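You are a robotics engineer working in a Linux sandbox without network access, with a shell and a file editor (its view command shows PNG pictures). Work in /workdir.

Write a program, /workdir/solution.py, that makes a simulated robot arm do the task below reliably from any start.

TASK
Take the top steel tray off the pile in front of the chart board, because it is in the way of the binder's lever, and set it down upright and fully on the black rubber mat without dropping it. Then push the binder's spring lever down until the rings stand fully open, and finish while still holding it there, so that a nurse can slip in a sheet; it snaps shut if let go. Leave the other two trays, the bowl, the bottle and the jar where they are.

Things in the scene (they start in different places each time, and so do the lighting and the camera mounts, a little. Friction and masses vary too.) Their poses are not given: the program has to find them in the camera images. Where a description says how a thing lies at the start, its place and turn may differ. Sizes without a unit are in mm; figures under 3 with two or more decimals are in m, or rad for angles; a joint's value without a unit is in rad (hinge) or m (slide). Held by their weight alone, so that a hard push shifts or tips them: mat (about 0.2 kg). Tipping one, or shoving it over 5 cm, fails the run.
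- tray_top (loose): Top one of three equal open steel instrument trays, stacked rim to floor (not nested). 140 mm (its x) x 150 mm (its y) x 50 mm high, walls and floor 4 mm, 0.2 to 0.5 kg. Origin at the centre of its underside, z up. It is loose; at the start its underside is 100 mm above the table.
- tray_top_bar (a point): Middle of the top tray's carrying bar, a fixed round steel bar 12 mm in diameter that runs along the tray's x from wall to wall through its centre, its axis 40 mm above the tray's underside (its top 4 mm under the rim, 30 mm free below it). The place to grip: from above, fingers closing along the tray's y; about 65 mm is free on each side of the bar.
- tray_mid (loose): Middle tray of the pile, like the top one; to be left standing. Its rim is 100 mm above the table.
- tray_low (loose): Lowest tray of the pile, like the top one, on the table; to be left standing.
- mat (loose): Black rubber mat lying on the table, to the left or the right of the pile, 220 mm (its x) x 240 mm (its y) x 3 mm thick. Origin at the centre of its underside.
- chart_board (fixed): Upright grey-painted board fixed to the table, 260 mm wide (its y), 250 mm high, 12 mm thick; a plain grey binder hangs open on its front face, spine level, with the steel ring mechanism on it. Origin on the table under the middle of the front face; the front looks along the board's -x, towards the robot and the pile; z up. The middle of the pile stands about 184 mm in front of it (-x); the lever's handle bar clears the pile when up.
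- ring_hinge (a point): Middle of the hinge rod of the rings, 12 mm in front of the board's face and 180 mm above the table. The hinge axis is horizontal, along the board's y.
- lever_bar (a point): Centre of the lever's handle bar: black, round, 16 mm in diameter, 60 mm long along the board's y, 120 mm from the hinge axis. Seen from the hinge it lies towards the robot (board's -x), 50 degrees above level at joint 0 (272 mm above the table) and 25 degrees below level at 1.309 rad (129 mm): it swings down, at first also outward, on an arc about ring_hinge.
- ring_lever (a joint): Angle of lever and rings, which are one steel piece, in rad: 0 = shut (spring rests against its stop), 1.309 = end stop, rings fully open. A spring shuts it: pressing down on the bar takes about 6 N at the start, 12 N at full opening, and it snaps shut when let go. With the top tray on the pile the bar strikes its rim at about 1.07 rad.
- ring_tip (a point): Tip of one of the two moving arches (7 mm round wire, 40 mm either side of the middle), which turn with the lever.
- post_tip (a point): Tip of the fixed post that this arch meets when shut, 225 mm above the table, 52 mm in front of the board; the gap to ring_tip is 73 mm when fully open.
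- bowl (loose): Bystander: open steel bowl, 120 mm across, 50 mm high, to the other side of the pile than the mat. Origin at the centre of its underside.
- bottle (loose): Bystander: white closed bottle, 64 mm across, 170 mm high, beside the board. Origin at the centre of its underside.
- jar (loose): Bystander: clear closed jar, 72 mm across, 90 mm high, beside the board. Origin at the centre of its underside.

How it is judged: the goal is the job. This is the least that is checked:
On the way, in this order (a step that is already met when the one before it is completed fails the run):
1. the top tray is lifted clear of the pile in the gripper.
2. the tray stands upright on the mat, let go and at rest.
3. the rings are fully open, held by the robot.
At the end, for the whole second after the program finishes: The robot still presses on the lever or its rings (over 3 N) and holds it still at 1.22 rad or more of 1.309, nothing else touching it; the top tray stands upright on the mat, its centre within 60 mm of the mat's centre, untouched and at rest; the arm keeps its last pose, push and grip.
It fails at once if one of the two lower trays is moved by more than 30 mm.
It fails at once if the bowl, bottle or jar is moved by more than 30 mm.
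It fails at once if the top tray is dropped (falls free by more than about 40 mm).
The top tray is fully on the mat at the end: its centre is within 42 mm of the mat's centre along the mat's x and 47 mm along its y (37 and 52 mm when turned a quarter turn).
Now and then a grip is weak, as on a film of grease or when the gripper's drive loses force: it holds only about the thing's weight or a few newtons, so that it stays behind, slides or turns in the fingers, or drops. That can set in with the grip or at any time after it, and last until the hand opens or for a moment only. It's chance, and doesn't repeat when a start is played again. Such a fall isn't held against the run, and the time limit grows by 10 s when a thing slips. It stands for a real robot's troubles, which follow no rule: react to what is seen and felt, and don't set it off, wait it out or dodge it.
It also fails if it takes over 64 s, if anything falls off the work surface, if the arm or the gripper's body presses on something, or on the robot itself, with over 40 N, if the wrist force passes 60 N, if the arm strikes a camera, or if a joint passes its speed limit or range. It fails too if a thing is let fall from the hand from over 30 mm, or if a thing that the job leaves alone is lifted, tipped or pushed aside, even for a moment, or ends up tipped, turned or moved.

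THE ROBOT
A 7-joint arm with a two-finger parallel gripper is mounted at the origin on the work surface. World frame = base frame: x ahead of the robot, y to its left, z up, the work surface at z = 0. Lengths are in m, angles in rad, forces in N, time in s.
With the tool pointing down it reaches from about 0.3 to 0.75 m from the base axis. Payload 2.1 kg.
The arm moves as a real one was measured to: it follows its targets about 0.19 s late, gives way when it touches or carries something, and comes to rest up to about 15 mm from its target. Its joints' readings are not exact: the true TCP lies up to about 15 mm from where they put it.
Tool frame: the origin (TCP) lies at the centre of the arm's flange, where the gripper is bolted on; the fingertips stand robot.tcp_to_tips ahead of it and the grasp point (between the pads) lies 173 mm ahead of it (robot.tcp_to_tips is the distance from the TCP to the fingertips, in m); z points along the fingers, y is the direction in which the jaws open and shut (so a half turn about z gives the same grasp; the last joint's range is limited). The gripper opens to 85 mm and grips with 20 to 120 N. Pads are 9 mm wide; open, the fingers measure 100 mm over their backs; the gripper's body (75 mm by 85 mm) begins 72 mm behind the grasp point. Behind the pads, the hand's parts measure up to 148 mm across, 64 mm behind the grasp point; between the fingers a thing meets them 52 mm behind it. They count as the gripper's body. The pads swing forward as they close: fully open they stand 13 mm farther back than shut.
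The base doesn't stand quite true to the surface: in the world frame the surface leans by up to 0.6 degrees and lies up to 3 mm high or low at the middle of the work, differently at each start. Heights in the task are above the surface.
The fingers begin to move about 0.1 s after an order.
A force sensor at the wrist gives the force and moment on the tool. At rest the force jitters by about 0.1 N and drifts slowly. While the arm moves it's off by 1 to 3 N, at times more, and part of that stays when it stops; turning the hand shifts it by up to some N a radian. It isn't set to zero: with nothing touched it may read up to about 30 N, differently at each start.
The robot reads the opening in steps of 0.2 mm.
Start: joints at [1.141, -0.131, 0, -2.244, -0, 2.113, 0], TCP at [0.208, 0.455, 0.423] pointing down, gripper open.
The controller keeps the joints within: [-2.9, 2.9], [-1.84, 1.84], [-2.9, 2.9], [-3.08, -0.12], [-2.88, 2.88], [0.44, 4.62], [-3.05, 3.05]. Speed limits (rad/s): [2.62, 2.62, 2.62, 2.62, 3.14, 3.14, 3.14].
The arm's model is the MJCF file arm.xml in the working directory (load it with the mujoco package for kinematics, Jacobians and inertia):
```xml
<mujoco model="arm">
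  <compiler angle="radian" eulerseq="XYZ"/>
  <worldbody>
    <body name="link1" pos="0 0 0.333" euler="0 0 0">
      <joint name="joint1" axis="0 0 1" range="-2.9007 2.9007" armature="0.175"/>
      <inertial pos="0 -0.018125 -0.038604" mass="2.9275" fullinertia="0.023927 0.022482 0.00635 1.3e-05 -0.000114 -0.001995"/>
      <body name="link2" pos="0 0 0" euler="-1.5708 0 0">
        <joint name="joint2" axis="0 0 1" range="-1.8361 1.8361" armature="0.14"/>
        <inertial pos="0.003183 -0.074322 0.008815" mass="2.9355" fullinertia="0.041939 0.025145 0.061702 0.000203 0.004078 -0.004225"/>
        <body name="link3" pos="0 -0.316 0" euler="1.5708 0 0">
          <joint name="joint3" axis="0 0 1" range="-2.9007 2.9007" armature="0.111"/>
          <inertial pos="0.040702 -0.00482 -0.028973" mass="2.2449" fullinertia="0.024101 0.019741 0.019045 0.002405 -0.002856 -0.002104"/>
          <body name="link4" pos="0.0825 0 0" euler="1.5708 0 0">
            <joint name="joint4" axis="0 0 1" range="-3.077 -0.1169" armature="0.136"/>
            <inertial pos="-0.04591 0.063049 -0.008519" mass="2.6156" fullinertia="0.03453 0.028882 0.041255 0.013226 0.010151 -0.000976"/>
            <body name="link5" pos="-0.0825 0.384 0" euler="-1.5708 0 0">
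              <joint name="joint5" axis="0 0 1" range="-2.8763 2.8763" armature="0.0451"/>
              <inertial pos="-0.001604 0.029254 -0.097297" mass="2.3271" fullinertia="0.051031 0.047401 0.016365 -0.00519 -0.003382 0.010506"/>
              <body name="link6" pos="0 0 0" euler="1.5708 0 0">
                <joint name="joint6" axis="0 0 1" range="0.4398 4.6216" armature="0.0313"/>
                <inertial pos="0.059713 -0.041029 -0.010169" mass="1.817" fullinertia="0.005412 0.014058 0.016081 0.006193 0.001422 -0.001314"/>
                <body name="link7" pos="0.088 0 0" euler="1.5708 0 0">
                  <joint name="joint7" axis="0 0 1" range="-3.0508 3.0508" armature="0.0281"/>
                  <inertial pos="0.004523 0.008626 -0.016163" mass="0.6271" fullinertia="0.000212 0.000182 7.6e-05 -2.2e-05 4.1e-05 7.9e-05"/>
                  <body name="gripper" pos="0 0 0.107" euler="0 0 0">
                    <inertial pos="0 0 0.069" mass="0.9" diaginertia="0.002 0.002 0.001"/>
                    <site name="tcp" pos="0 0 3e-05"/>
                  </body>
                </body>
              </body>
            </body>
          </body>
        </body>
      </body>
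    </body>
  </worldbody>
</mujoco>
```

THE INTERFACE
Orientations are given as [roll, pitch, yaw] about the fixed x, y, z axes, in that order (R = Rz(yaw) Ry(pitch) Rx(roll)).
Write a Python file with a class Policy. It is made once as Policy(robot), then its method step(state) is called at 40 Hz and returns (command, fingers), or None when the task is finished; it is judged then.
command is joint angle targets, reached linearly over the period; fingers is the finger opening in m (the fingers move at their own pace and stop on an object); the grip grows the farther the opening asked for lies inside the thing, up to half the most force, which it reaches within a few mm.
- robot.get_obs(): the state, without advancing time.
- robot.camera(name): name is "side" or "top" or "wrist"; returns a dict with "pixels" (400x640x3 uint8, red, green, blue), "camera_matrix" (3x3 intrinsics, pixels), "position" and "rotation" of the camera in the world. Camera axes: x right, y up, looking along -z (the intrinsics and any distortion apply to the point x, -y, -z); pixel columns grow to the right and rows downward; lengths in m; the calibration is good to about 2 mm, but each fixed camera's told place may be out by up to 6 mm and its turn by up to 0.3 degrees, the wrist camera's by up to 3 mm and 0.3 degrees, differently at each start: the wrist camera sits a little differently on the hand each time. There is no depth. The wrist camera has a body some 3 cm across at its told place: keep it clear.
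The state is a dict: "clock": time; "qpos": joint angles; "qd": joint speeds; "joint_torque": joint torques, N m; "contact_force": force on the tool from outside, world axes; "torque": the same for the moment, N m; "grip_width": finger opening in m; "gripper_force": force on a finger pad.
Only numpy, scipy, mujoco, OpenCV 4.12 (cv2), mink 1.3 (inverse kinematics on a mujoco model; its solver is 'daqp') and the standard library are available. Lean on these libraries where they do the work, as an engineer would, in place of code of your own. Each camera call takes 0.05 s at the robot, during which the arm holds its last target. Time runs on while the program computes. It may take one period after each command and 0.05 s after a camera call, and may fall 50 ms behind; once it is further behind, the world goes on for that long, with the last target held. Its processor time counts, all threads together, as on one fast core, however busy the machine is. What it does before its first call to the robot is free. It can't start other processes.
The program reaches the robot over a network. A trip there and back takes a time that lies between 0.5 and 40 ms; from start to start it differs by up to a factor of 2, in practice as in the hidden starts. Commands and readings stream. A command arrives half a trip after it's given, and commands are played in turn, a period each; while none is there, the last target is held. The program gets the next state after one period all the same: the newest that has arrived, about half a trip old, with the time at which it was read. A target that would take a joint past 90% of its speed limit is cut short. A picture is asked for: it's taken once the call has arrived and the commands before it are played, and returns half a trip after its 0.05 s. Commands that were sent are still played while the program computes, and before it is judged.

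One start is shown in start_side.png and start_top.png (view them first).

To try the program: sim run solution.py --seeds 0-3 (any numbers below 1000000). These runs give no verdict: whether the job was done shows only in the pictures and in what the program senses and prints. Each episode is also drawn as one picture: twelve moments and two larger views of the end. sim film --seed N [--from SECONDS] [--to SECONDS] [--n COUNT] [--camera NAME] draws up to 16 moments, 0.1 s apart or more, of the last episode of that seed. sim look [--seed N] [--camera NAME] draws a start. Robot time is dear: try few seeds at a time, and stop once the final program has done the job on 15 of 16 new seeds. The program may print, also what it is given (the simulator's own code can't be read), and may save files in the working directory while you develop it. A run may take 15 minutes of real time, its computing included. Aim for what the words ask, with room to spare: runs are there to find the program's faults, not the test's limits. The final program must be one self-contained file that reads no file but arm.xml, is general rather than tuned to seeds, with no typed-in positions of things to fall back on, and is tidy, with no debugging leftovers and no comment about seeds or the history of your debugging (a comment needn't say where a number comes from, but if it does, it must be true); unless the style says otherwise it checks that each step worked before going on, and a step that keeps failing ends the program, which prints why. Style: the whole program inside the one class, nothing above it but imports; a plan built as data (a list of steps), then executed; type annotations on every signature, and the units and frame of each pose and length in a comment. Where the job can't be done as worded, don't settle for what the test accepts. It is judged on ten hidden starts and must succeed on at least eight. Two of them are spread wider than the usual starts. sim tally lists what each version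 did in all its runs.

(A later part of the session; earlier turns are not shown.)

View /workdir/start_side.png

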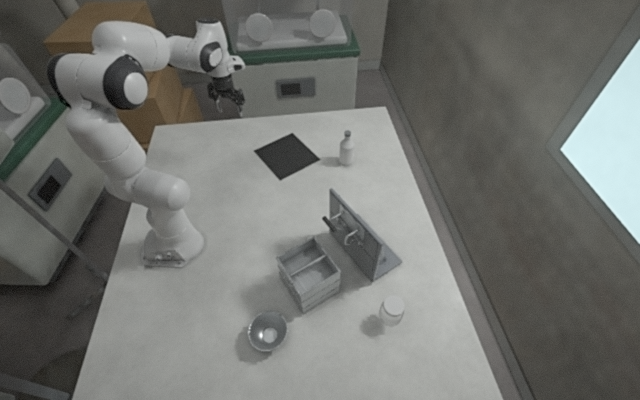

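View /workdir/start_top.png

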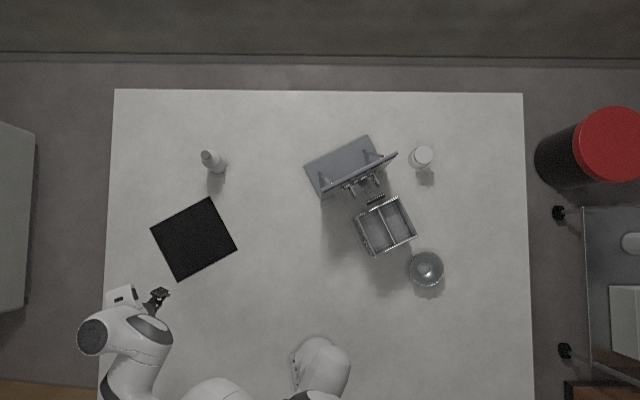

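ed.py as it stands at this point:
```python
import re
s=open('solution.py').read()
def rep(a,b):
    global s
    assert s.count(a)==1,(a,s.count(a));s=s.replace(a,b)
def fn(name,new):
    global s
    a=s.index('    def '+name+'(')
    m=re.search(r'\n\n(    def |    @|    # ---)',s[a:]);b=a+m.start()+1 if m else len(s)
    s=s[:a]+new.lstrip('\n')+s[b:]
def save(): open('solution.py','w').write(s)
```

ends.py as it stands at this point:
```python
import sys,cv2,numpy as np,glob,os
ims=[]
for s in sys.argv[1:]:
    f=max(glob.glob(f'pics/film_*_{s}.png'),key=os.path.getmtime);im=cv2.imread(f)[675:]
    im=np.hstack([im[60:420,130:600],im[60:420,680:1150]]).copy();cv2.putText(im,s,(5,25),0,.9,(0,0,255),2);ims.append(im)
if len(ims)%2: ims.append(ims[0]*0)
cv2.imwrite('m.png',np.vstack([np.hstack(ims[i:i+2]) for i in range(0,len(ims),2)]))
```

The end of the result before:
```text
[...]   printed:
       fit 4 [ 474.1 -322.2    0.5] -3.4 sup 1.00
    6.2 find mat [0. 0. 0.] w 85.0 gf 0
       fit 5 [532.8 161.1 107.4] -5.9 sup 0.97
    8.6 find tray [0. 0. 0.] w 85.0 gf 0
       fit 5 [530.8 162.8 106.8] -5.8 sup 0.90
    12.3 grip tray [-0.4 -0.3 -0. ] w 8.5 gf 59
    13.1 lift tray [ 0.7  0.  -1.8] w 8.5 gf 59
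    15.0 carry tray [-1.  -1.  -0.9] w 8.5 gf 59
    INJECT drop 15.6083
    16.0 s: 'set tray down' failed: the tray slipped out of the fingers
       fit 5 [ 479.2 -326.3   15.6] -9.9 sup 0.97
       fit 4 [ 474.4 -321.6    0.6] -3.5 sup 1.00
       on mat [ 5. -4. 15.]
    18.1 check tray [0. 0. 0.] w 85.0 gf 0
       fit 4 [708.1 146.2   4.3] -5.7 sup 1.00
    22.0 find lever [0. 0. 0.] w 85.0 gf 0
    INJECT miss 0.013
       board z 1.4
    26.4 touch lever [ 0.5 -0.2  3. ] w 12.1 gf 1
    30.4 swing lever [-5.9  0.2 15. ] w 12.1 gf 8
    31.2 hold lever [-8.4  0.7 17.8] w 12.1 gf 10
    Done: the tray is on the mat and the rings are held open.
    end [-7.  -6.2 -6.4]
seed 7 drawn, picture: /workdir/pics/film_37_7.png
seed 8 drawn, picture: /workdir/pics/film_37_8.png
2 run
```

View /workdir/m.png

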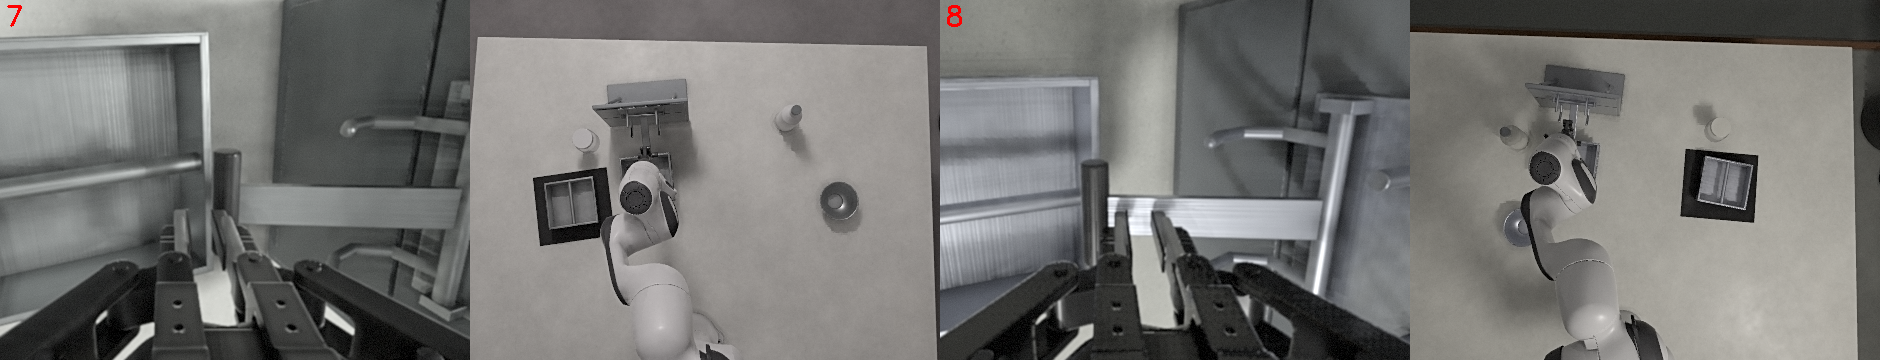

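```bash
cd /workdir; sed -n '/# -* geometry/,$p' solution.py; awk 'length>120' solution.py; python - <<'E'
import ast
t=ast.parse(open('/workdir/solution.py').read())
print([type(n).__name__ for n in t.body][-2:])
for n in ast.walk(t):
    if isinstance(n,ast.FunctionDef) and (n.returns is None or any(a.annotation is None and a.arg!='self' for a in n.args.args)): print('unannotated',n.name)
E
```

```text
    # ---------------------------------------------------------------- geometry

    @staticmethod
    def _pose(x: float = 0.0, y: float = 0.0, z: float = 0.0,
              roll: float = 0.0, pitch: float = 0.0, yaw: float = 0.0) -> np.ndarray:
        """Pose from a place (m) and turns about the fixed axes (rad), in whichever frame they are given."""
        pose = np.eye(4)
        pose[:3, :3] = Rotation.from_euler("xyz", [roll, pitch, yaw]).as_matrix()
        pose[:3, 3] = x, y, z
        return pose

    @staticmethod
    def _capped(offset: np.ndarray, shift: float, turn: float) -> np.ndarray:
        """An offset with each axis limited to a shift (m) or a turn (rad)."""
        limit = np.repeat([shift, turn], 3)
        return np.clip(offset, -limit, limit)

    @staticmethod
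    def _yaw(pose: np.ndarray) -> float:
        return float(np.arctan2(pose[1, 0], pose[0, 0]))

    @staticmethod
    def _offset(start: np.ndarray, end: np.ndarray) -> np.ndarray:
        """Shift (m) and rotation vector (rad) from one pose to another, in world axes."""
        turn = Rotation.from_matrix(end[:3, :3] @ start[:3, :3].T)
        return np.concatenate([(end - start)[:3, 3], turn.as_rotvec()])

    @staticmethod
    def _nudged(pose: np.ndarray, offset: np.ndarray) -> np.ndarray:
        """A pose shifted (m) and turned about its own origin (rad), in world axes."""
        result = pose.copy()
        result[:3, :3] = Rotation.from_rotvec(offset[3:]).as_matrix() @ pose[:3, :3]
        result[:3, 3] += offset[:3]
        return result

    def _between(self, start: np.ndarray, end: np.ndarray, u: float, bow: np.ndarray | float) -> np.ndarray:
        """The pose a share u of the way along a path that is bowed out by a world vector (m)."""
        offset = u * self._offset(start, end)
        offset[:3] += 4 * u * (1 - u) * bow
        return self._nudged(start, offset)

    def _nearest_turn(self, pose: np.ndarray, yaw: float, symmetry: float) -> np.ndarray:
        """The pose turned about its z by the multiple of its symmetry (rad) that comes nearest a world yaw."""
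        return pose @ self._pose(yaw=symmetry * np.round((yaw - self._yaw(pose)) / symmetry))

    def _downward(self, over: np.ndarray, z: float) -> np.ndarray:
        """Hand pose pointing down at a world height (m), with the place and yaw of another pose."""
        return self._pose(over[0, 3], over[1, 3], z, roll=np.pi, yaw=self._yaw(over))

    def _handle(self, elevation: float) -> np.ndarray:
        """Centre of the lever's handle: m, board frame."""
        return self.HINGE + self.LEVER_LENGTH * np.array([-np.cos(elevation), 0.0, np.sin(elevation)])

    def _press_pose(self, elevation: float) -> np.ndarray:
        """Hand pose with the handle, at an elevation (rad), lying along the gap between the fingertips."""
        progress = (elevation - self.LEVER_SHUT) / (self.LEVER_OPEN - self.LEVER_SHUT)
        seat = np.sqrt(self.HANDLE_RADIUS**2 - (self.NOTCH / 2 - self.ROLL_IN) ** 2)  # m above its axis
        handle = self._pose(*self._handle(elevation), pitch=-self.LEAN * progress**2)
        return self.board @ handle @ self._pose(x=self.ROLL_IN, z=seat, roll=np.pi, yaw=-np.pi / 2)

    def _board_gap(self, hand: np.ndarray) -> float:
        """Level distance (m) from the carried tray to the board and to the box round its rings and lever."""
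        face = np.linspace([0, -self.BOARD_HALF_WIDTH, 0, 1], [0, self.BOARD_HALF_WIDTH, 0, 1], 14)
        front = np.linspace([-0.08, -0.045, 0, 1], [-0.08, 0.045, 0, 1], 5)  # m, board frame
        points = np.vstack([face, front]) @ (np.linalg.inv(hand) @ self.board).T
        return float(np.linalg.norm(np.maximum(np.abs(points[:, :2]) - self.TRAY_HALF, 0), axis=1).min())

    # ---------------------------------------------------------------- vision
    # A thing is modelled as level bands, rows of (x0, y0, z0, x1, y1, z1, width) in m in its own frame.
    # A band shows as two edges its width apart, of either shade; one of width 0 is the edge of
    # something black, which lies on its left as seen from above.

    @staticmethod
    def _outline(half_x: float, half_y: float, z: float, width: float = 0.0) -> np.ndarray:
        """Bands round a level rectangle about the thing's z axis (m)."""
        corners = [(-half_x, -half_y), (half_x, -half_y), (half_x, half_y), (-half_x, half_y)]
        return np.array([[*corners[i - 1], z, *corners[i], z, width] for i in range(4)])

    def _tray_bands(self) -> np.ndarray:
        """The four sides of the rim, then the bar."""
        x, y = np.subtract(self.TRAY_HALF, 0.002)
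        bar = [0.008 - x, 0, self.TRAY_BAR_Z, x - 0.008, 0, self.TRAY_BAR_Z, self.TRAY_BAR_DIAMETER]
        return np.vstack([self._outline(x, y, self.TRAY_HEIGHT, 0.0045), bar])

    def _mat_bands(self) -> np.ndarray:
        return self._outline(*self.MAT_HALF, self.MAT_THICKNESS)

    def _board_bands(self) -> np.ndarray:
        """The four sides of the raised handle, the shine on the two fixed posts, then the board's top."""
        outline = self._outline(0.93 * self.HANDLE_RADIUS, 0.03, 0.0)  # the round handle looks a little slimmer
        handle = self._moved(outline, self._pose(*self._handle(self.LEVER_SHUT)))
        posts = [[-0.05, y, 0.225, -0.012, y, 0.225, 0.004] for y in (-0.04, 0.04)]
        top = [0.006, -self.BOARD_HALF_WIDTH, 0.25, 0.006, self.BOARD_HALF_WIDTH, 0.25, 0.012]
        return np.vstack([handle, posts, top])

    @staticmethod
    def _moved(bands: np.ndarray, pose: np.ndarray) -> np.ndarray:
        """Bands taken from a thing's own frame to the frame its pose is given in."""
        ends = bands[:, :6].reshape(-1, 3) @ pose[:3, :3].T + pose[:3, 3]
        return np.column_stack([ends.reshape(-1, 6), bands[:, 6]])

    def _look(self, name: str) -> View:
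        shot = self.robot.camera(name)
        grey = cv2.cvtColor(shot["pixels"], cv2.COLOR_RGB2GRAY).astype(np.float32)
        pose = self._pose(*shot["position"], *shot["rotation"]) @ self._pose(roll=np.pi)
        return self.View(grey / np.median(grey), np.asarray(shot["camera_matrix"]), pose)

    @staticmethod
    def _project(view: View, points: np.ndarray) -> np.ndarray:
        """Pixels (column, row) of world points (m)."""
        rays = (points - view.pose[:3, 3]) @ view.pose[:3, :3] @ view.matrix.T
        return rays[..., :2] / rays[..., 2:]

    def _locate(self, view: View, what: str, bands: np.ndarray, guess: np.ndarray, within: float,
                landmarks: np.ndarray | None = None) -> np.ndarray:
        """Pose of a thing within a distance (m) of a guess; landmarks are bands that only aid the search."""
        sought = bands if landmarks is None else np.vstack([bands, landmarks])
        yaws = self._yaw(guess) + np.radians(np.arange(-12, 13, 2))
        rough, _ = self._search([view], sought, guess[:2, 3], np.full(2, within), guess[2, 3], yaws, within / 25)
        pose, support = self._refine(view, bands, rough)
        if support < 0.55:
            raise self.Fault(f"{what} is not to be seen where it should be")
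        return pose

    def _spot_tray(self, view: View) -> np.ndarray | None:
        """Pose of the top tray standing below the hand, on the pile or beside it; None if it is not seen."""
        # A place: world centre and half size, world height and its tolerance, distance kept from the pile; all m.
        places = []
        if np.linalg.norm((self.hand - self.pile)[:2, 3]) < 0.25:
            places.append((self.pile[:2, 3], 0.08, self.pile[2, 3], 0.035 if self.surveyed_only else 0.014, 0.0))
        if not self.surveyed_only:
            places.append((self.hand[:2, 3], 0.2, self.mat[2, 3], 0.035, 0.13))
        yaws = self._yaw(self.hand) + np.radians(np.arange(-90, 90, 5))
        best, best_score = None, 0.0
        for centre, half, z, tolerance, apart in places:
            rough, score = self._search([view], self._tray_bands(), centre, np.full(2, half), z, yaws, 0.003, apart)
            pose, support = self._refine(view, self._tray_bands(), rough)
            if support > 0.65 and abs(pose[2, 3] - z) < tolerance and score > best_score:
                outward = np.arctan2(pose[1, 3], pose[0, 3])  # rad: keeps the last joint far from its limits
                best, best_score = self._nearest_turn(pose, outward, np.pi), score
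        return best

    def _search(self, views: list[View], bands: np.ndarray, centre: np.ndarray, half: np.ndarray,
                z: float, yaws: np.ndarray, cell: float, apart: float = 0.0) -> tuple[np.ndarray, float]:
        """Best level pose of a thing at a world height z (m), and its score from 0 to 1.

        The place is sought within centre +- half (m, world x and y), in steps of one cell (m),
        and no nearer the pile's middle than apart (m).
        """
        radius = int((np.linalg.norm(bands[:, :6].reshape(-1, 3)[:, :2], axis=1).max() + 0.01) / cell) + 1
        xs, ys = (c + cell * np.arange(-int(h / cell) - radius, int(h / cell) + radius + 1)
                  for c, h in zip(centre, half))
        scores, count = 0.0, 0
        for level in np.unique(bands[:, 2]):
            plane = np.stack(np.broadcast_arrays(xs, ys[:, None], z + level), axis=-1)
            field = np.mean([self._edge_field(view, plane) for view in views], axis=0)
            points, normals, signed = self._edge_points(bands[bands[:, 2] == level], cell)
            layer = []
            for yaw in yaws:
                at, normal = points * np.exp(1j * yaw) / cell, normals * np.exp(1j * yaw)
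                kernel = np.zeros((2 * radius + 1, 2 * radius + 1, 2), np.complex64)
                cells = np.rint([at.imag, at.real]).astype(int) + radius
                np.add.at(kernel, tuple(cells), np.column_stack([2 * signed * normal, ~signed * normal**2]))
                layer.append(cv2.matchTemplate(field, kernel.view(np.float32), cv2.TM_CCORR))
            scores, count = scores + np.array(layer), count + len(points) + signed.sum()
        xs, ys = xs[radius:-radius], ys[radius:-radius]
        scores *= np.hypot(xs - self.pile[0, 3], ys[:, None] - self.pile[1, 3]) >= apart
        turn, row, column = np.unravel_index(np.argmax(scores), scores.shape)
        return self._pose(xs[column], ys[row], z, yaw=yaws[turn]), float(scores.max() / count)

    def _edge_field(self, view: View, plane: np.ndarray) -> np.ndarray:
        """On a grid of world points (m): the direction in which it gets brighter, and that angle doubled."""
        pixels = self._project(view, plane).astype(np.float32)
        flat = cv2.remap(np.log(cv2.GaussianBlur(view.image, (0, 0), 0.6) + 0.15), pixels, None, cv2.INTER_LINEAR,
                         borderMode=cv2.BORDER_CONSTANT, borderValue=np.nan)
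        gx, gy = (np.nan_to_num(cv2.Sobel(flat, cv2.CV_32F, *axis, scale=1 / 8)) for axis in ((1, 0), (0, 1)))
        slope = (gx + 1j * gy) / np.sqrt(gx * gx + gy * gy + 0.04**2)
        return cv2.GaussianBlur(np.dstack([slope, slope**2]).astype(np.complex64).view(np.float32), (0, 0), 0.9)

    @staticmethod
    def _edge_points(bands: np.ndarray, spacing: float) -> tuple[np.ndarray, ...]:
        """Points along the bands' edges (x + iy, m), their unit normals, and whether those point to the bright side."""
        points, normals, signed = [], [], []
        for x0, y0, _, x1, y1, _, width in bands:
            run = complex(x1 - x0, y1 - y0)
            right = -1j * run / abs(run)
            line = complex(x0, y0) + run * np.linspace(0, 1, int(abs(run) / spacing) + 1)
            for side in np.unique([-width / 2, width / 2]):
                points.extend(line + side * right)
                normals.extend([right] * len(line))
                signed.extend([width == 0] * len(line))
        return np.array(points), np.array(normals), np.array(signed)

    def _refine(self, view: View, bands: np.ndarray, rough: np.ndarray) -> tuple[np.ndarray, float]:
        """Level pose fitted to the edges near a rough one, and the share of the model that lies on them."""
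        size = np.ptp(self._project(view, self._moved(bands, rough)[:, :3]), axis=0).min()  # pixels
        pieces = []
        for band in bands:
            cuts = np.linspace(band[:3], band[3:6], int(np.linalg.norm(band[3:6] - band[:3]) / 0.025) + 2)
            pieces.extend([*a, *b, band[6]] for a, b in zip(cuts, cuts[1:]))
        pieces = np.array(pieces)

        def pose(change: np.ndarray) -> np.ndarray:
            return rough @ self._pose(*change[:3], yaw=change[3])

        def middles(change: np.ndarray) -> np.ndarray:
            moved = self._moved(pieces, pose(change))
            return self._project(view, (moved[:, :3] + moved[:, 3:6]) / 2)

        def misfit(change: np.ndarray) -> np.ndarray:
            across = clear * np.sum((middles(change) - found) * normals, axis=1)
            return np.append(across, change / [0.05, 0.05, 0.02, 0.3])

        change = np.zeros(4)  # x, y, z (m) and yaw (rad), in the rough pose's frame
        for window in np.minimum([8.0, 5.0, 3.0, 3.0], max(size / 12, 2.5)):  # pixels, less on a slim, shiny thing
            found, normals, clear = self._find_bands(view, self._moved(pieces, pose(change)), window)
            change = least_squares(misfit, change, loss="soft_l1", f_scale=0.5, x_scale=0.01, max_nfev=15).x
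        on_edge = clear & (np.abs(misfit(change)[:-4]) < 1.5)
        shown = np.all((middles(change) > 0) & (middles(change) < view.image.shape[::-1]), axis=1)
        return pose(change), float(on_edge.sum() / max(shown.sum(), len(pieces) / 2))

    def _find_bands(self, view: View, bands: np.ndarray, window: float) -> tuple[np.ndarray, ...]:
        """Looks across each band (world frame) within a window (pixels) for its edges.

        Gives the pixel where its middle is seen, its normal in the image, and whether it is seen clearly.
        """
        starts, ends = self._project(view, bands[:, :3]), self._project(view, bands[:, 3:6])
        middles = (bands[:, :3] + bands[:, 3:6]) / 2
        runs = ends - starts
        normals = runs[:, ::-1] * [-1, 1] / np.linalg.norm(runs, axis=1, keepdims=True)
        depths = (middles - view.pose[:3, 3]) @ view.pose[:3, 2]
        halves = bands[:, 6] / 2 * view.matrix[0, 0] / depths
        shifts = np.arange(-window, window + 0.1, 0.25)
        along = starts[:, None] + np.linspace(0.15, 0.85, 8)[:, None] * runs[:, None]

        def brightness(across: np.ndarray) -> np.ndarray:
            pixels = along[:, None] + (shifts + across[:, None])[..., None, None] * normals[:, None, None]
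            return map_coordinates(view.image, [pixels[..., 1], pixels[..., 0]], order=1, cval=np.nan).mean(axis=2)

        rises = np.nan_to_num([brightness(edge + 1) - brightness(edge - 1) for edge in (-halves, halves)])
        contrast = np.sqrt(np.where(bands[:, 6:] == 0, np.maximum(rises, 0), np.abs(rises))).mean(axis=0)
        best = np.argmax(contrast * (1 - 0.3 * (shifts / window) ** 2), axis=1)
        found = self._project(view, middles) + shifts[best, None] * normals
        return found, normals, contrast[np.arange(len(bands)), best] > 0.25
['ImportFrom', 'ClassDef']
```

```bash
cd /workdir; python - <<'E'
from ed import *
rep("to the board and to the box round its rings and lever.","to points (m, board frame) on the board and before its rings.")
rep("0.045, 0, 1], 5)  # m, board frame","0.045, 0, 1], 5)")
rep("""    def _look(self, name: str) -> View:
""","""    def _look(self, name: str) -> View:
        \"\"\"Takes a picture with the named camera.\"\"\"
""")
rep("            places.append((self.hand[:2, 3], 0.2,","            # Keeping off the pile stops the floor of a stacked tray from passing for a rim lower down.\n            places.append((self.hand[:2, 3], 0.2,")
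save()
E
awk 'length>120' solution.py; md5sum solution.py; sim run solution.py --seeds 100-107; python ends.py 100 101 102 103 104 105 106 107
```

View /workdir/m.png

```text
05e3c084186ff44e9c40f2eb677fc7df  solution.py
seed 100: ran (36.42 s, 2.89 s of it while the program computed)
  peaks (forces smoothed over 0.04 s; joint_speed as a share of its limit): {'wrist_N': 20.74, 'joint_speed': 0.54}
  printed:
    Done: the tray is on the mat and the rings are held open.
seed 101: ran (36.61 s, 2.83 s of it while the program computed)
  peaks (forces smoothed over 0.04 s; joint_speed as a share of its limit): {'wrist_N': 20.6, 'joint_speed': 0.54}
  printed:
    Done: the tray is on the mat and the rings are held open.
seed 102: ran (37.16 s, 2.95 s of it while the program computed)
  peaks (forces smoothed over 0.04 s; joint_speed as a share of its limit): {'wrist_N': 21.35, 'joint_speed': 0.57}
  printed:
    Done: the tray is on the mat and the rings are held open.
seed 103: ran (34.43 s, 2.91 s of it while the program computed)
  peaks (forces smoothed over 0.04 s; joint_speed as a share of its limit): {'wrist_N': 21.31, 'joint_speed': 0.53}
  printed:
    Done: the tray is on the mat and the rings are held open.
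seed 104: ran (33.26 s, 2.85 s of it while the program computed)
  peaks (forces smoothed over 0.04 s; joint_speed as a share of its limit): {'wrist_N': 23.11, 'joint_speed': 0.56}
  printed:
    Done: the tray is on the mat and the rings are held open.
seed 105: ran (31.88 s, 2.9 s of it while the program computed)
  peaks (forces smoothed over 0.04 s; joint_speed as a share of its limit): {'wrist_N': 22.43, 'joint_speed': 0.45}
  printed:
    Done: the tray is on the mat and the rings are held open.
seed 106: ran (32.87 s, 2.95 s of it while the program computed)
  peaks (forces smoothed over 0.04 s; joint_speed as a share of its limit): {'wrist_N': 21.29, 'joint_speed': 0.45}
  printed:
    Done: the tray is on the mat and the rings are held open.
seed 107: ran (35.16 s, 2.94 s of it while the program computed)
  peaks (forces smoothed over 0.04 s; joint_speed as a share of its limit): {'wrist_N': 21.47, 'joint_speed': 0.54}
  printed:
    Done: the tray is on the mat and the rings are held open.
seed 100 drawn, picture: /workdir/pics/film_45_100.png
seed 101 drawn, picture: /workdir/pics/film_45_101.png
seed 102 drawn, picture: /workdir/pics/film_45_102.png
seed 103 drawn, picture: /workdir/pics/film_45_103.png
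seed 104 drawn, picture: /workdir/pics/film_45_104.png
seed 105 drawn, picture: /workdir/pics/film_45_105.png
seed 106 drawn, picture: /workdir/pics/film_45_106.png
seed 107 drawn, picture: /workdir/pics/film_45_107.png
8 run
```

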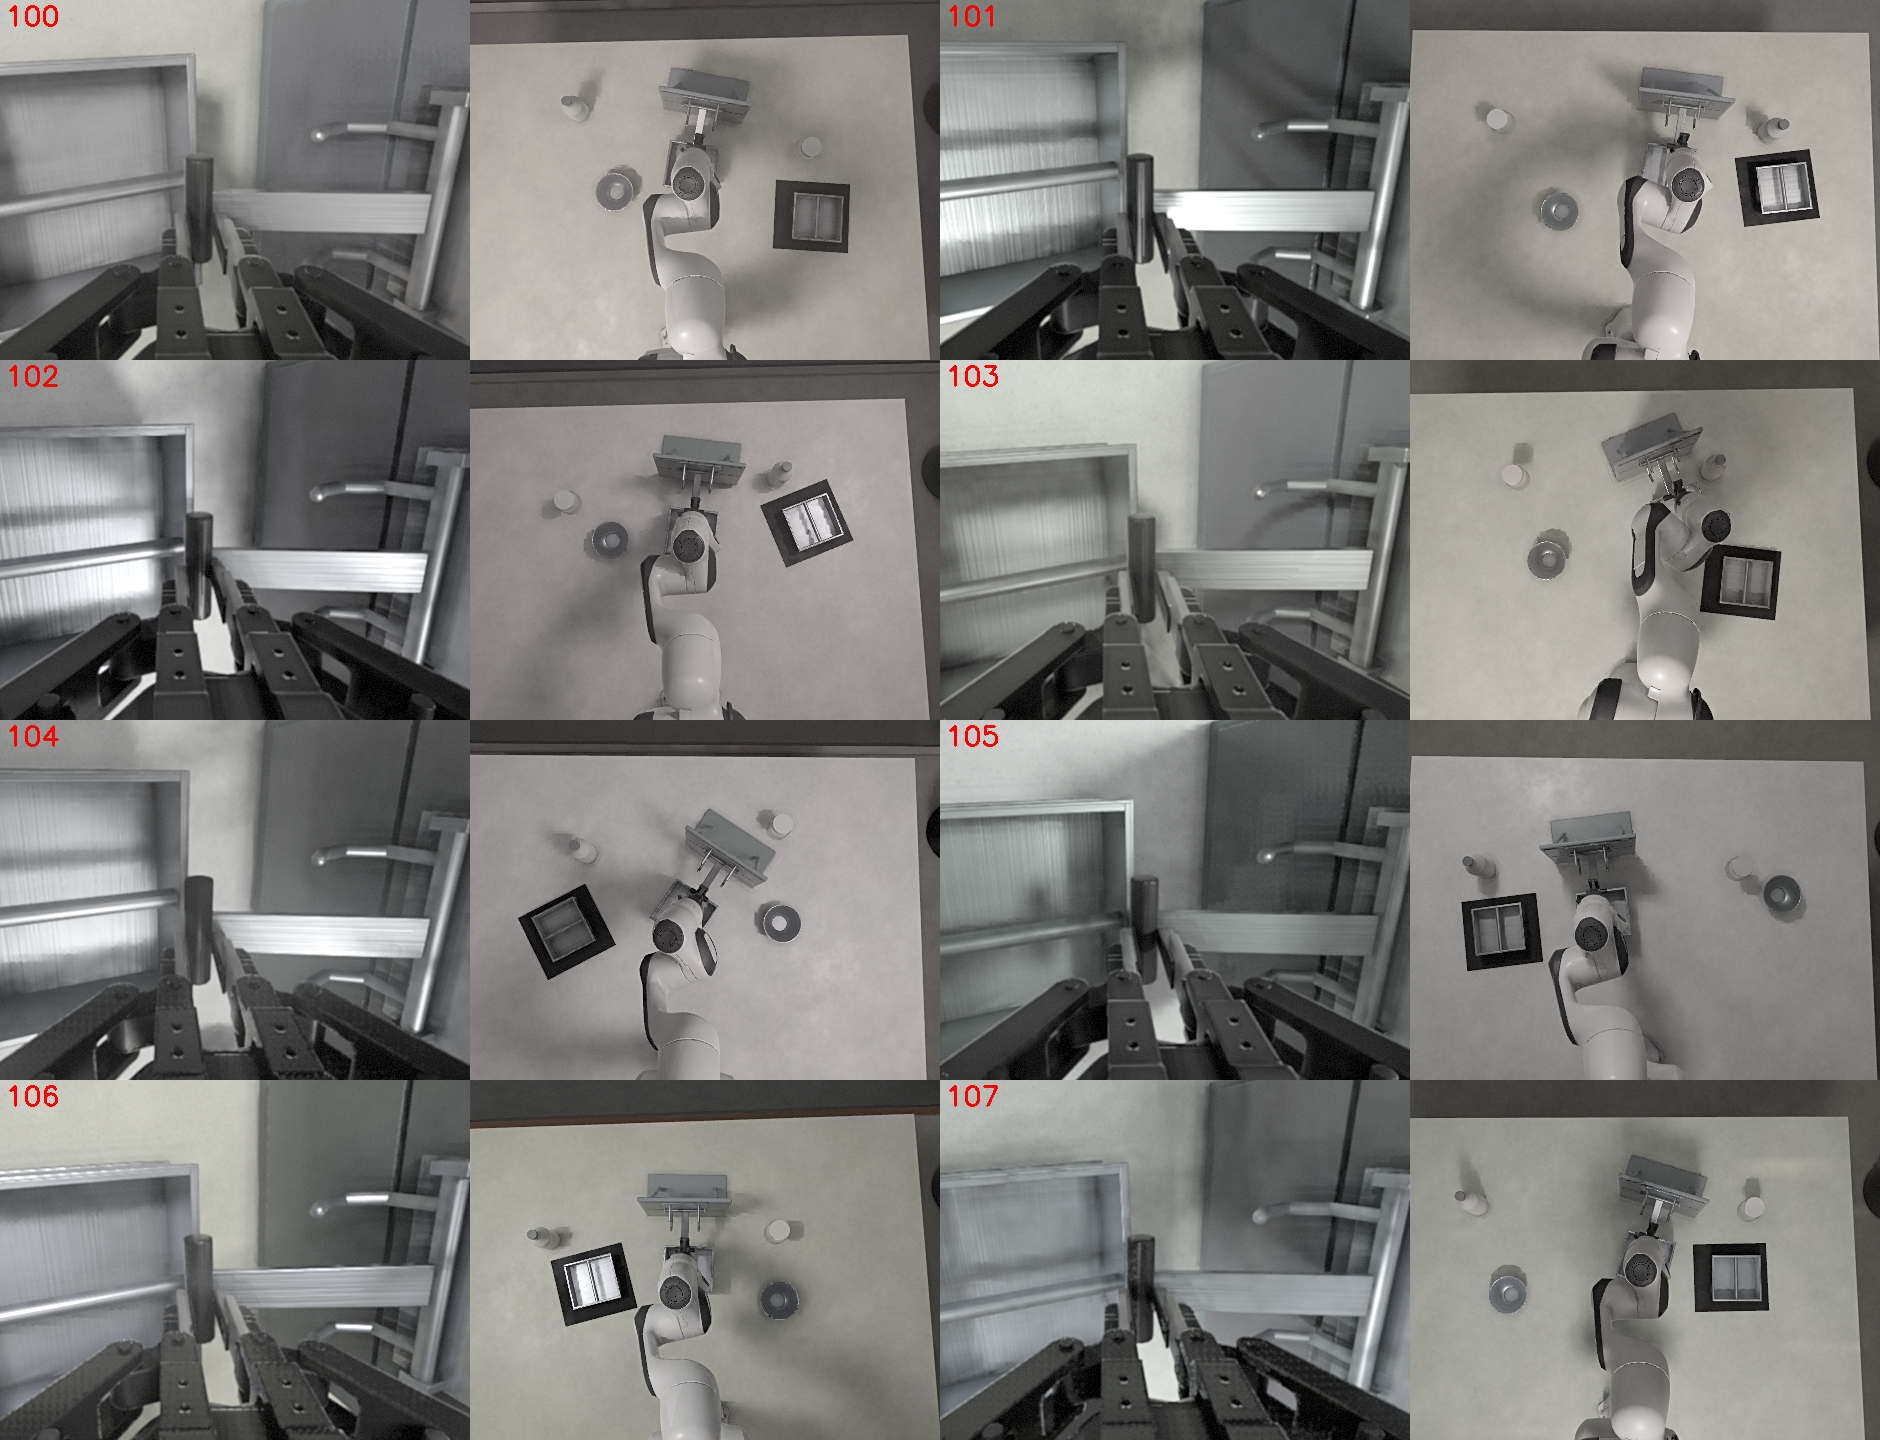

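```bash
cd /workdir; sim run solution.py --seeds 108-115 | grep -v drawn; python ends.py 108 109 110 111 112 113 114 115
```

View /workdir/m.png

```text
seed 108: ran (33.22 s, 2.89 s of it while the program computed)
  peaks (forces smoothed over 0.04 s; joint_speed as a share of its limit): {'wrist_N': 21.98, 'joint_speed': 0.55}
  printed:
    Done: the tray is on the mat and the rings are held open.
seed 109: ran (32.15 s, 2.86 s of it while the program computed)
  peaks (forces smoothed over 0.04 s; joint_speed as a share of its limit): {'wrist_N': 21.49, 'joint_speed': 0.47}
  printed:
    Done: the tray is on the mat and the rings are held open.
seed 110: ran (34.08 s, 2.89 s of it while the program computed)
  peaks (forces smoothed over 0.04 s; joint_speed as a share of its limit): {'wrist_N': 21.82, 'joint_speed': 0.54}
  printed:
    Done: the tray is on the mat and the rings are held open.
seed 111: ran (35.06 s, 2.87 s of it while the program computed)
  peaks (forces smoothed over 0.04 s; joint_speed as a share of its limit): {'wrist_N': 21.95, 'joint_speed': 0.56}
  printed:
    Done: the tray is on the mat and the rings are held open.
seed 112: ran (31.89 s, 2.89 s of it while the program computed)
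  peaks (forces smoothed over 0.04 s; joint_speed as a share of its limit): {'wrist_N': 21.18, 'joint_speed': 0.46}
  printed:
    Done: the tray is on the mat and the rings are held open.
seed 113: ran (32.74 s, 2.88 s of it while the program computed)
  peaks (forces smoothed over 0.04 s; joint_speed as a share of its limit): {'wrist_N': 21.87, 'joint_speed': 0.47}
  printed:
    Done: the tray is on the mat and the rings are held open.
seed 114: ran (33.27 s, 2.89 s of it while the program computed)
  peaks (forces smoothed over 0.04 s; joint_speed as a share of its limit): {'wrist_N': 22.24, 'joint_speed': 0.55}
  printed:
    Done: the tray is on the mat and the rings are held open.
seed 115: ran (35.6 s, 2.92 s of it while the program computed)
  peaks (forces smoothed over 0.04 s; joint_speed as a share of its limit): {'wrist_N': 21.2, 'joint_speed': 0.54}
  printed:
    Done: the tray is on the mat and the rings are held open.
8 run
```

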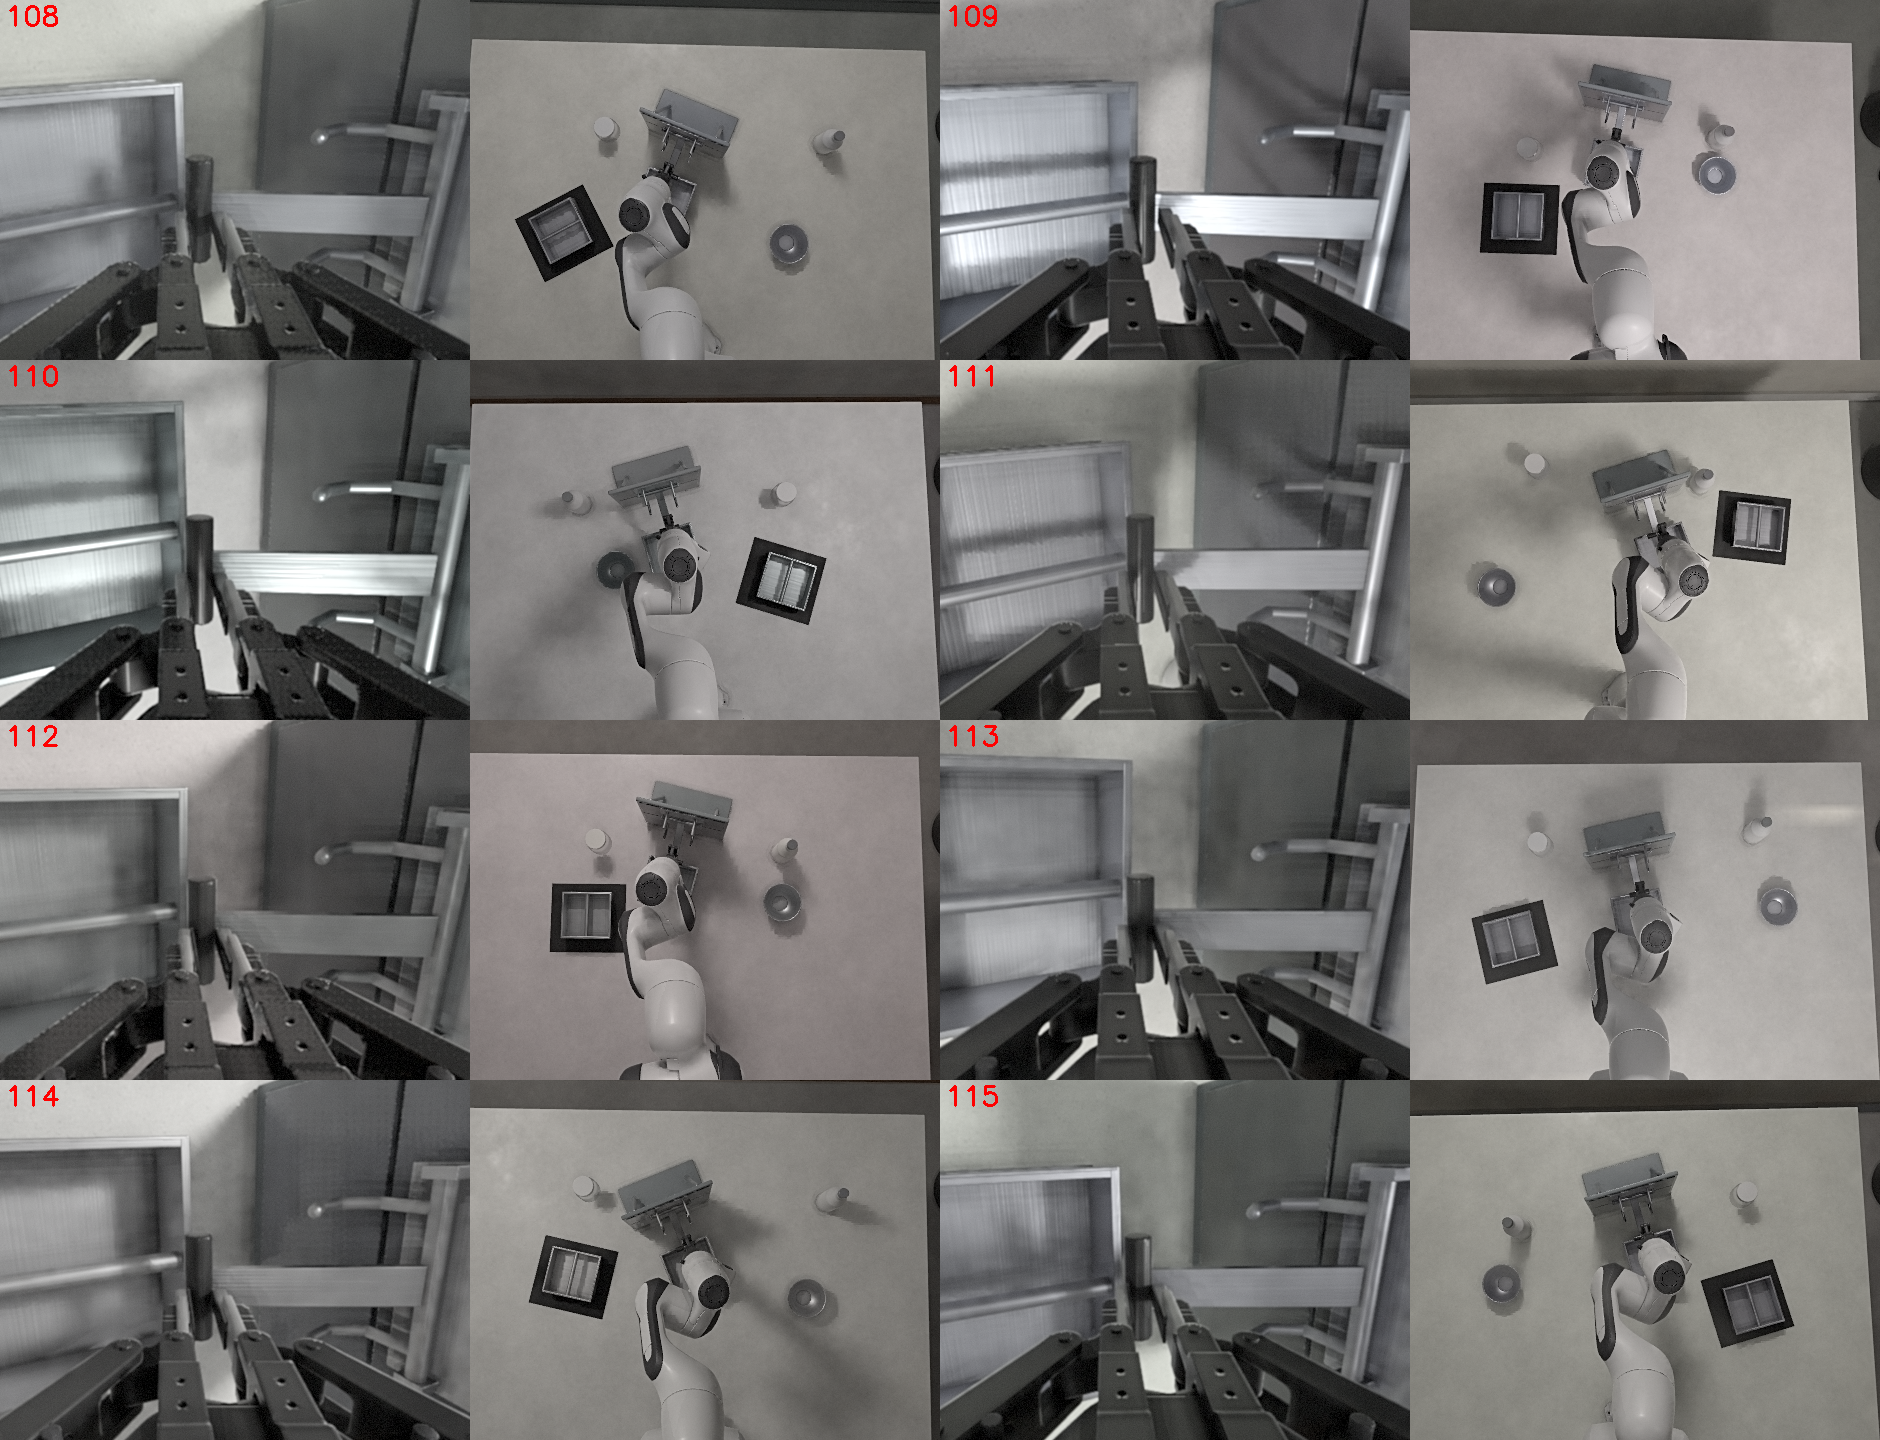

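```bash
cd /workdir; for s in $(seq 100 115); do sim film --seed $s --from 0 --to 31.5 --n 2 --camera top; done > films.txt; python - <<'E'
import cv2,numpy as np
ims=[]
for l in open('/workdir/films.txt'):
    im=cv2.imread(l.split()[-1],0)
    h,w=im.shape
    if not ims: print(im.shape)
    W=int(h*4/3);a,b=im[:,:W],im[:,W:2*W]
    ims.append(cv2.resize(np.dstack([a,a,b])[int(h*.1):int(h*.85),int(W*.1):int(W*.9)],(480,338),interpolation=cv2.INTER_CUBIC))
cv2.imwrite('/workdir/m.png',np.vstack([np.hstack(ims[i:i+4]) for i in range(0,16,4)]))
E
sim tally; md5sum solution.py
```

View /workdir/m.png

```text
(450, 1200)
version 1, probe.py: 2 runs, on seeds 0-1; peak wrist force 0 N, highest fall 0 mm, largest shift of a thing to be left alone 0 mm
version 2, probe.py: 16 runs, on seeds 2-17; peak wrist force 0 N, highest fall 0 mm, largest shift of a thing to be left alone 0 mm
version 3, explore.py: 2 runs, on seeds 2-3; peak wrist force 2 N, highest fall 0 mm, largest shift of a thing to be left alone 0 mm
version 4, dev.py: 2 runs, on seeds 2-3; peak wrist force 23 N, highest fall 0 mm, largest shift of a thing to be left alone 0 mm
version 5, dev.py: 4 runs, on seeds 11-14; peak wrist force 23 N, highest fall 0 mm, largest shift of a thing to be left alone 0 mm
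version 6, dev.py: 3 runs, on seeds 5-6,9; peak wrist force 23 N, highest fall 150 mm, largest shift of a thing to be left alone 8 mm
version 7, dev.py: 6 runs, on seeds 20-25; peak wrist force 22 N, highest fall 0 mm, largest shift of a thing to be left alone 0 mm
version 8, dev.py: 2 runs, on seeds 7-8; peak wrist force 22 N, highest fall 77 mm, largest shift of a thing to be left alone 1 mm
version 9, solution.py as it stands: 16 runs, on seeds 100-115; peak wrist force 23 N, highest fall 0 mm, largest shift of a thing to be left alone 0 mm
05e3c084186ff44e9c40f2eb677fc7df  solution.py
```

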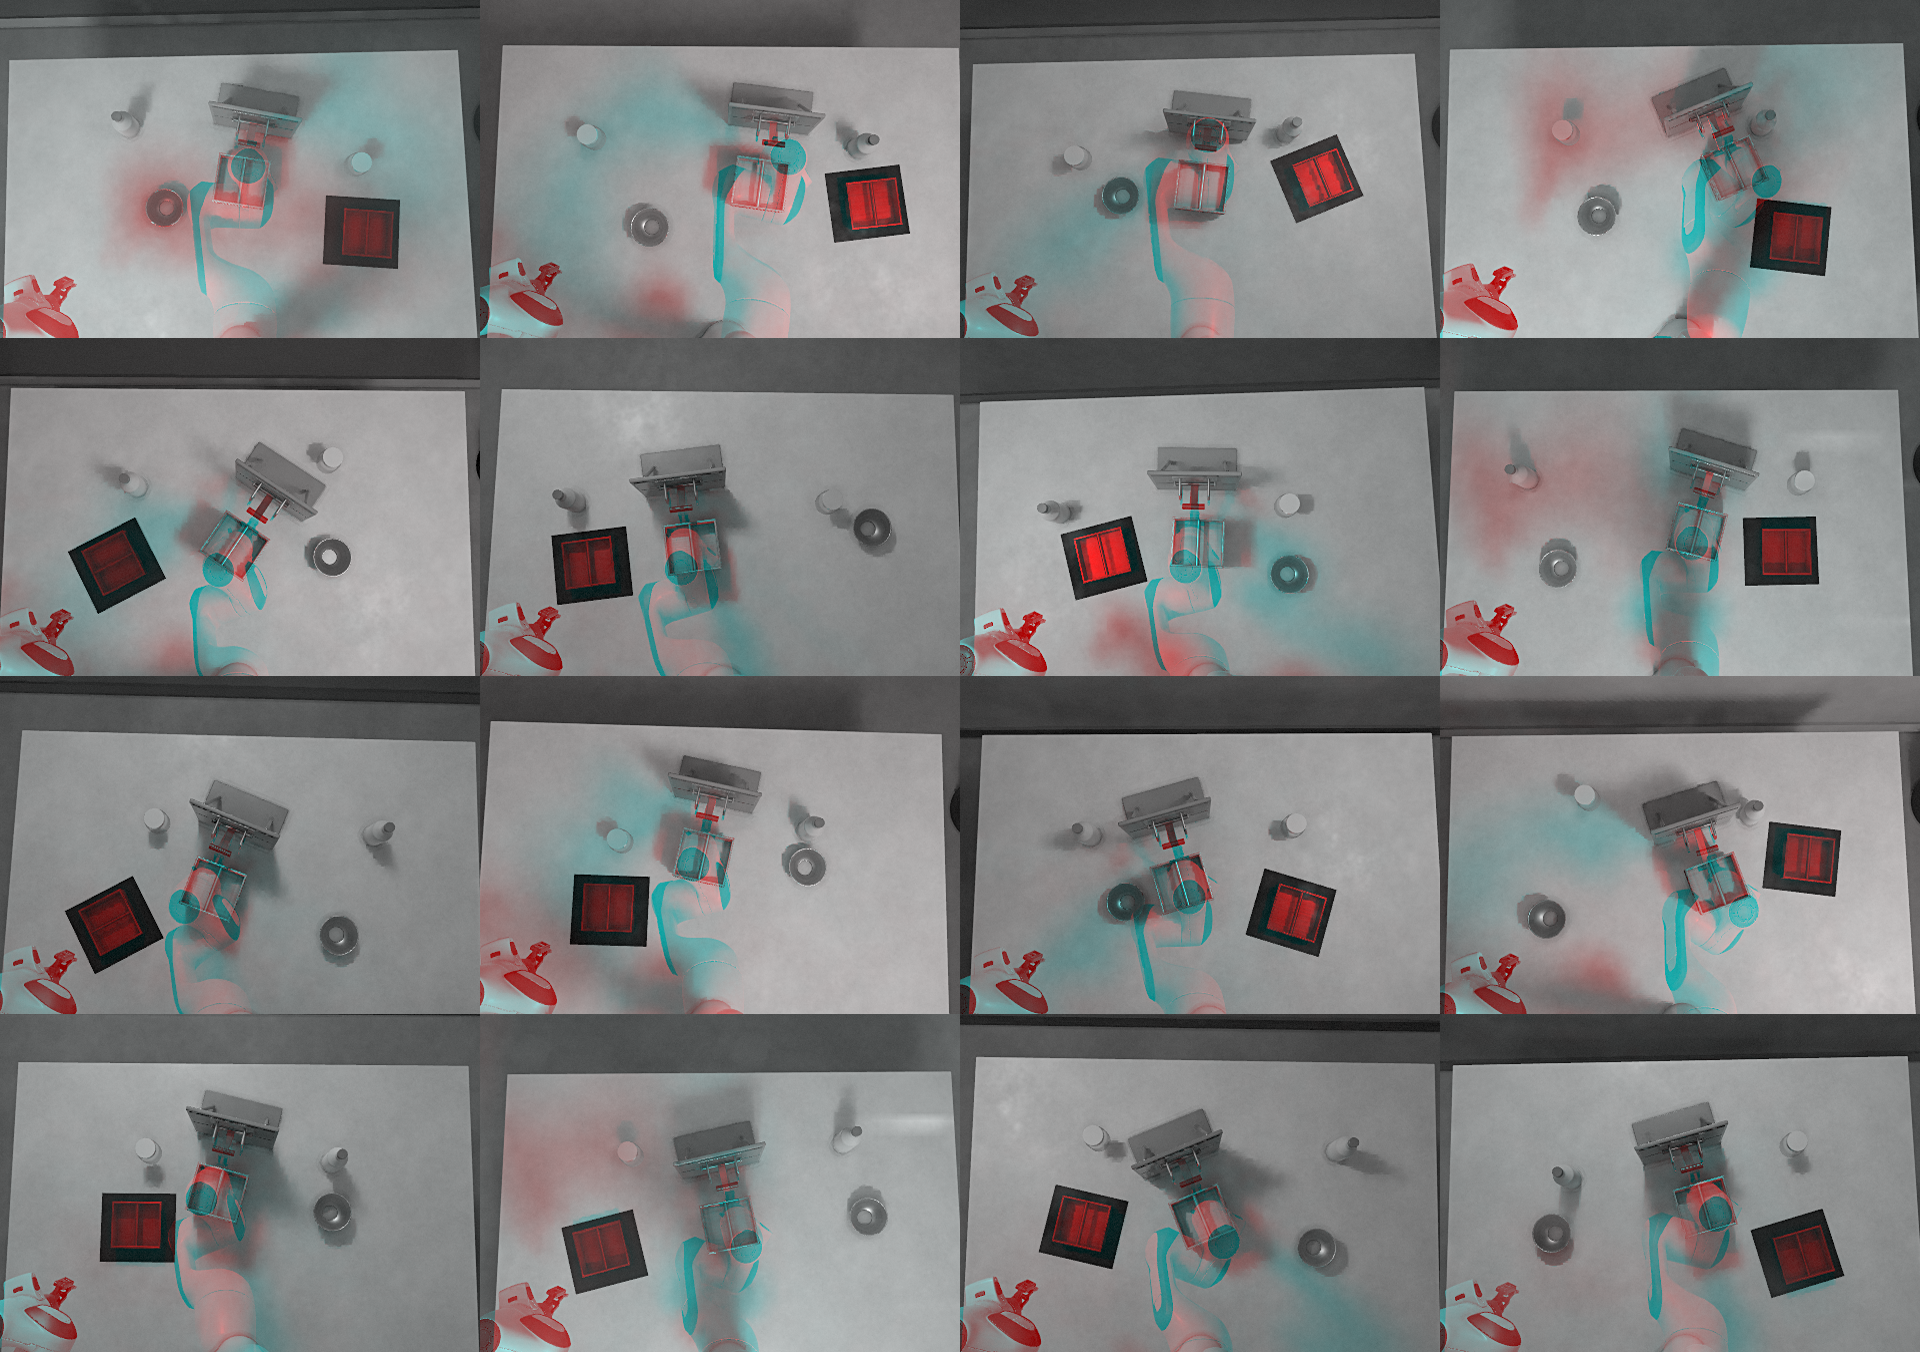

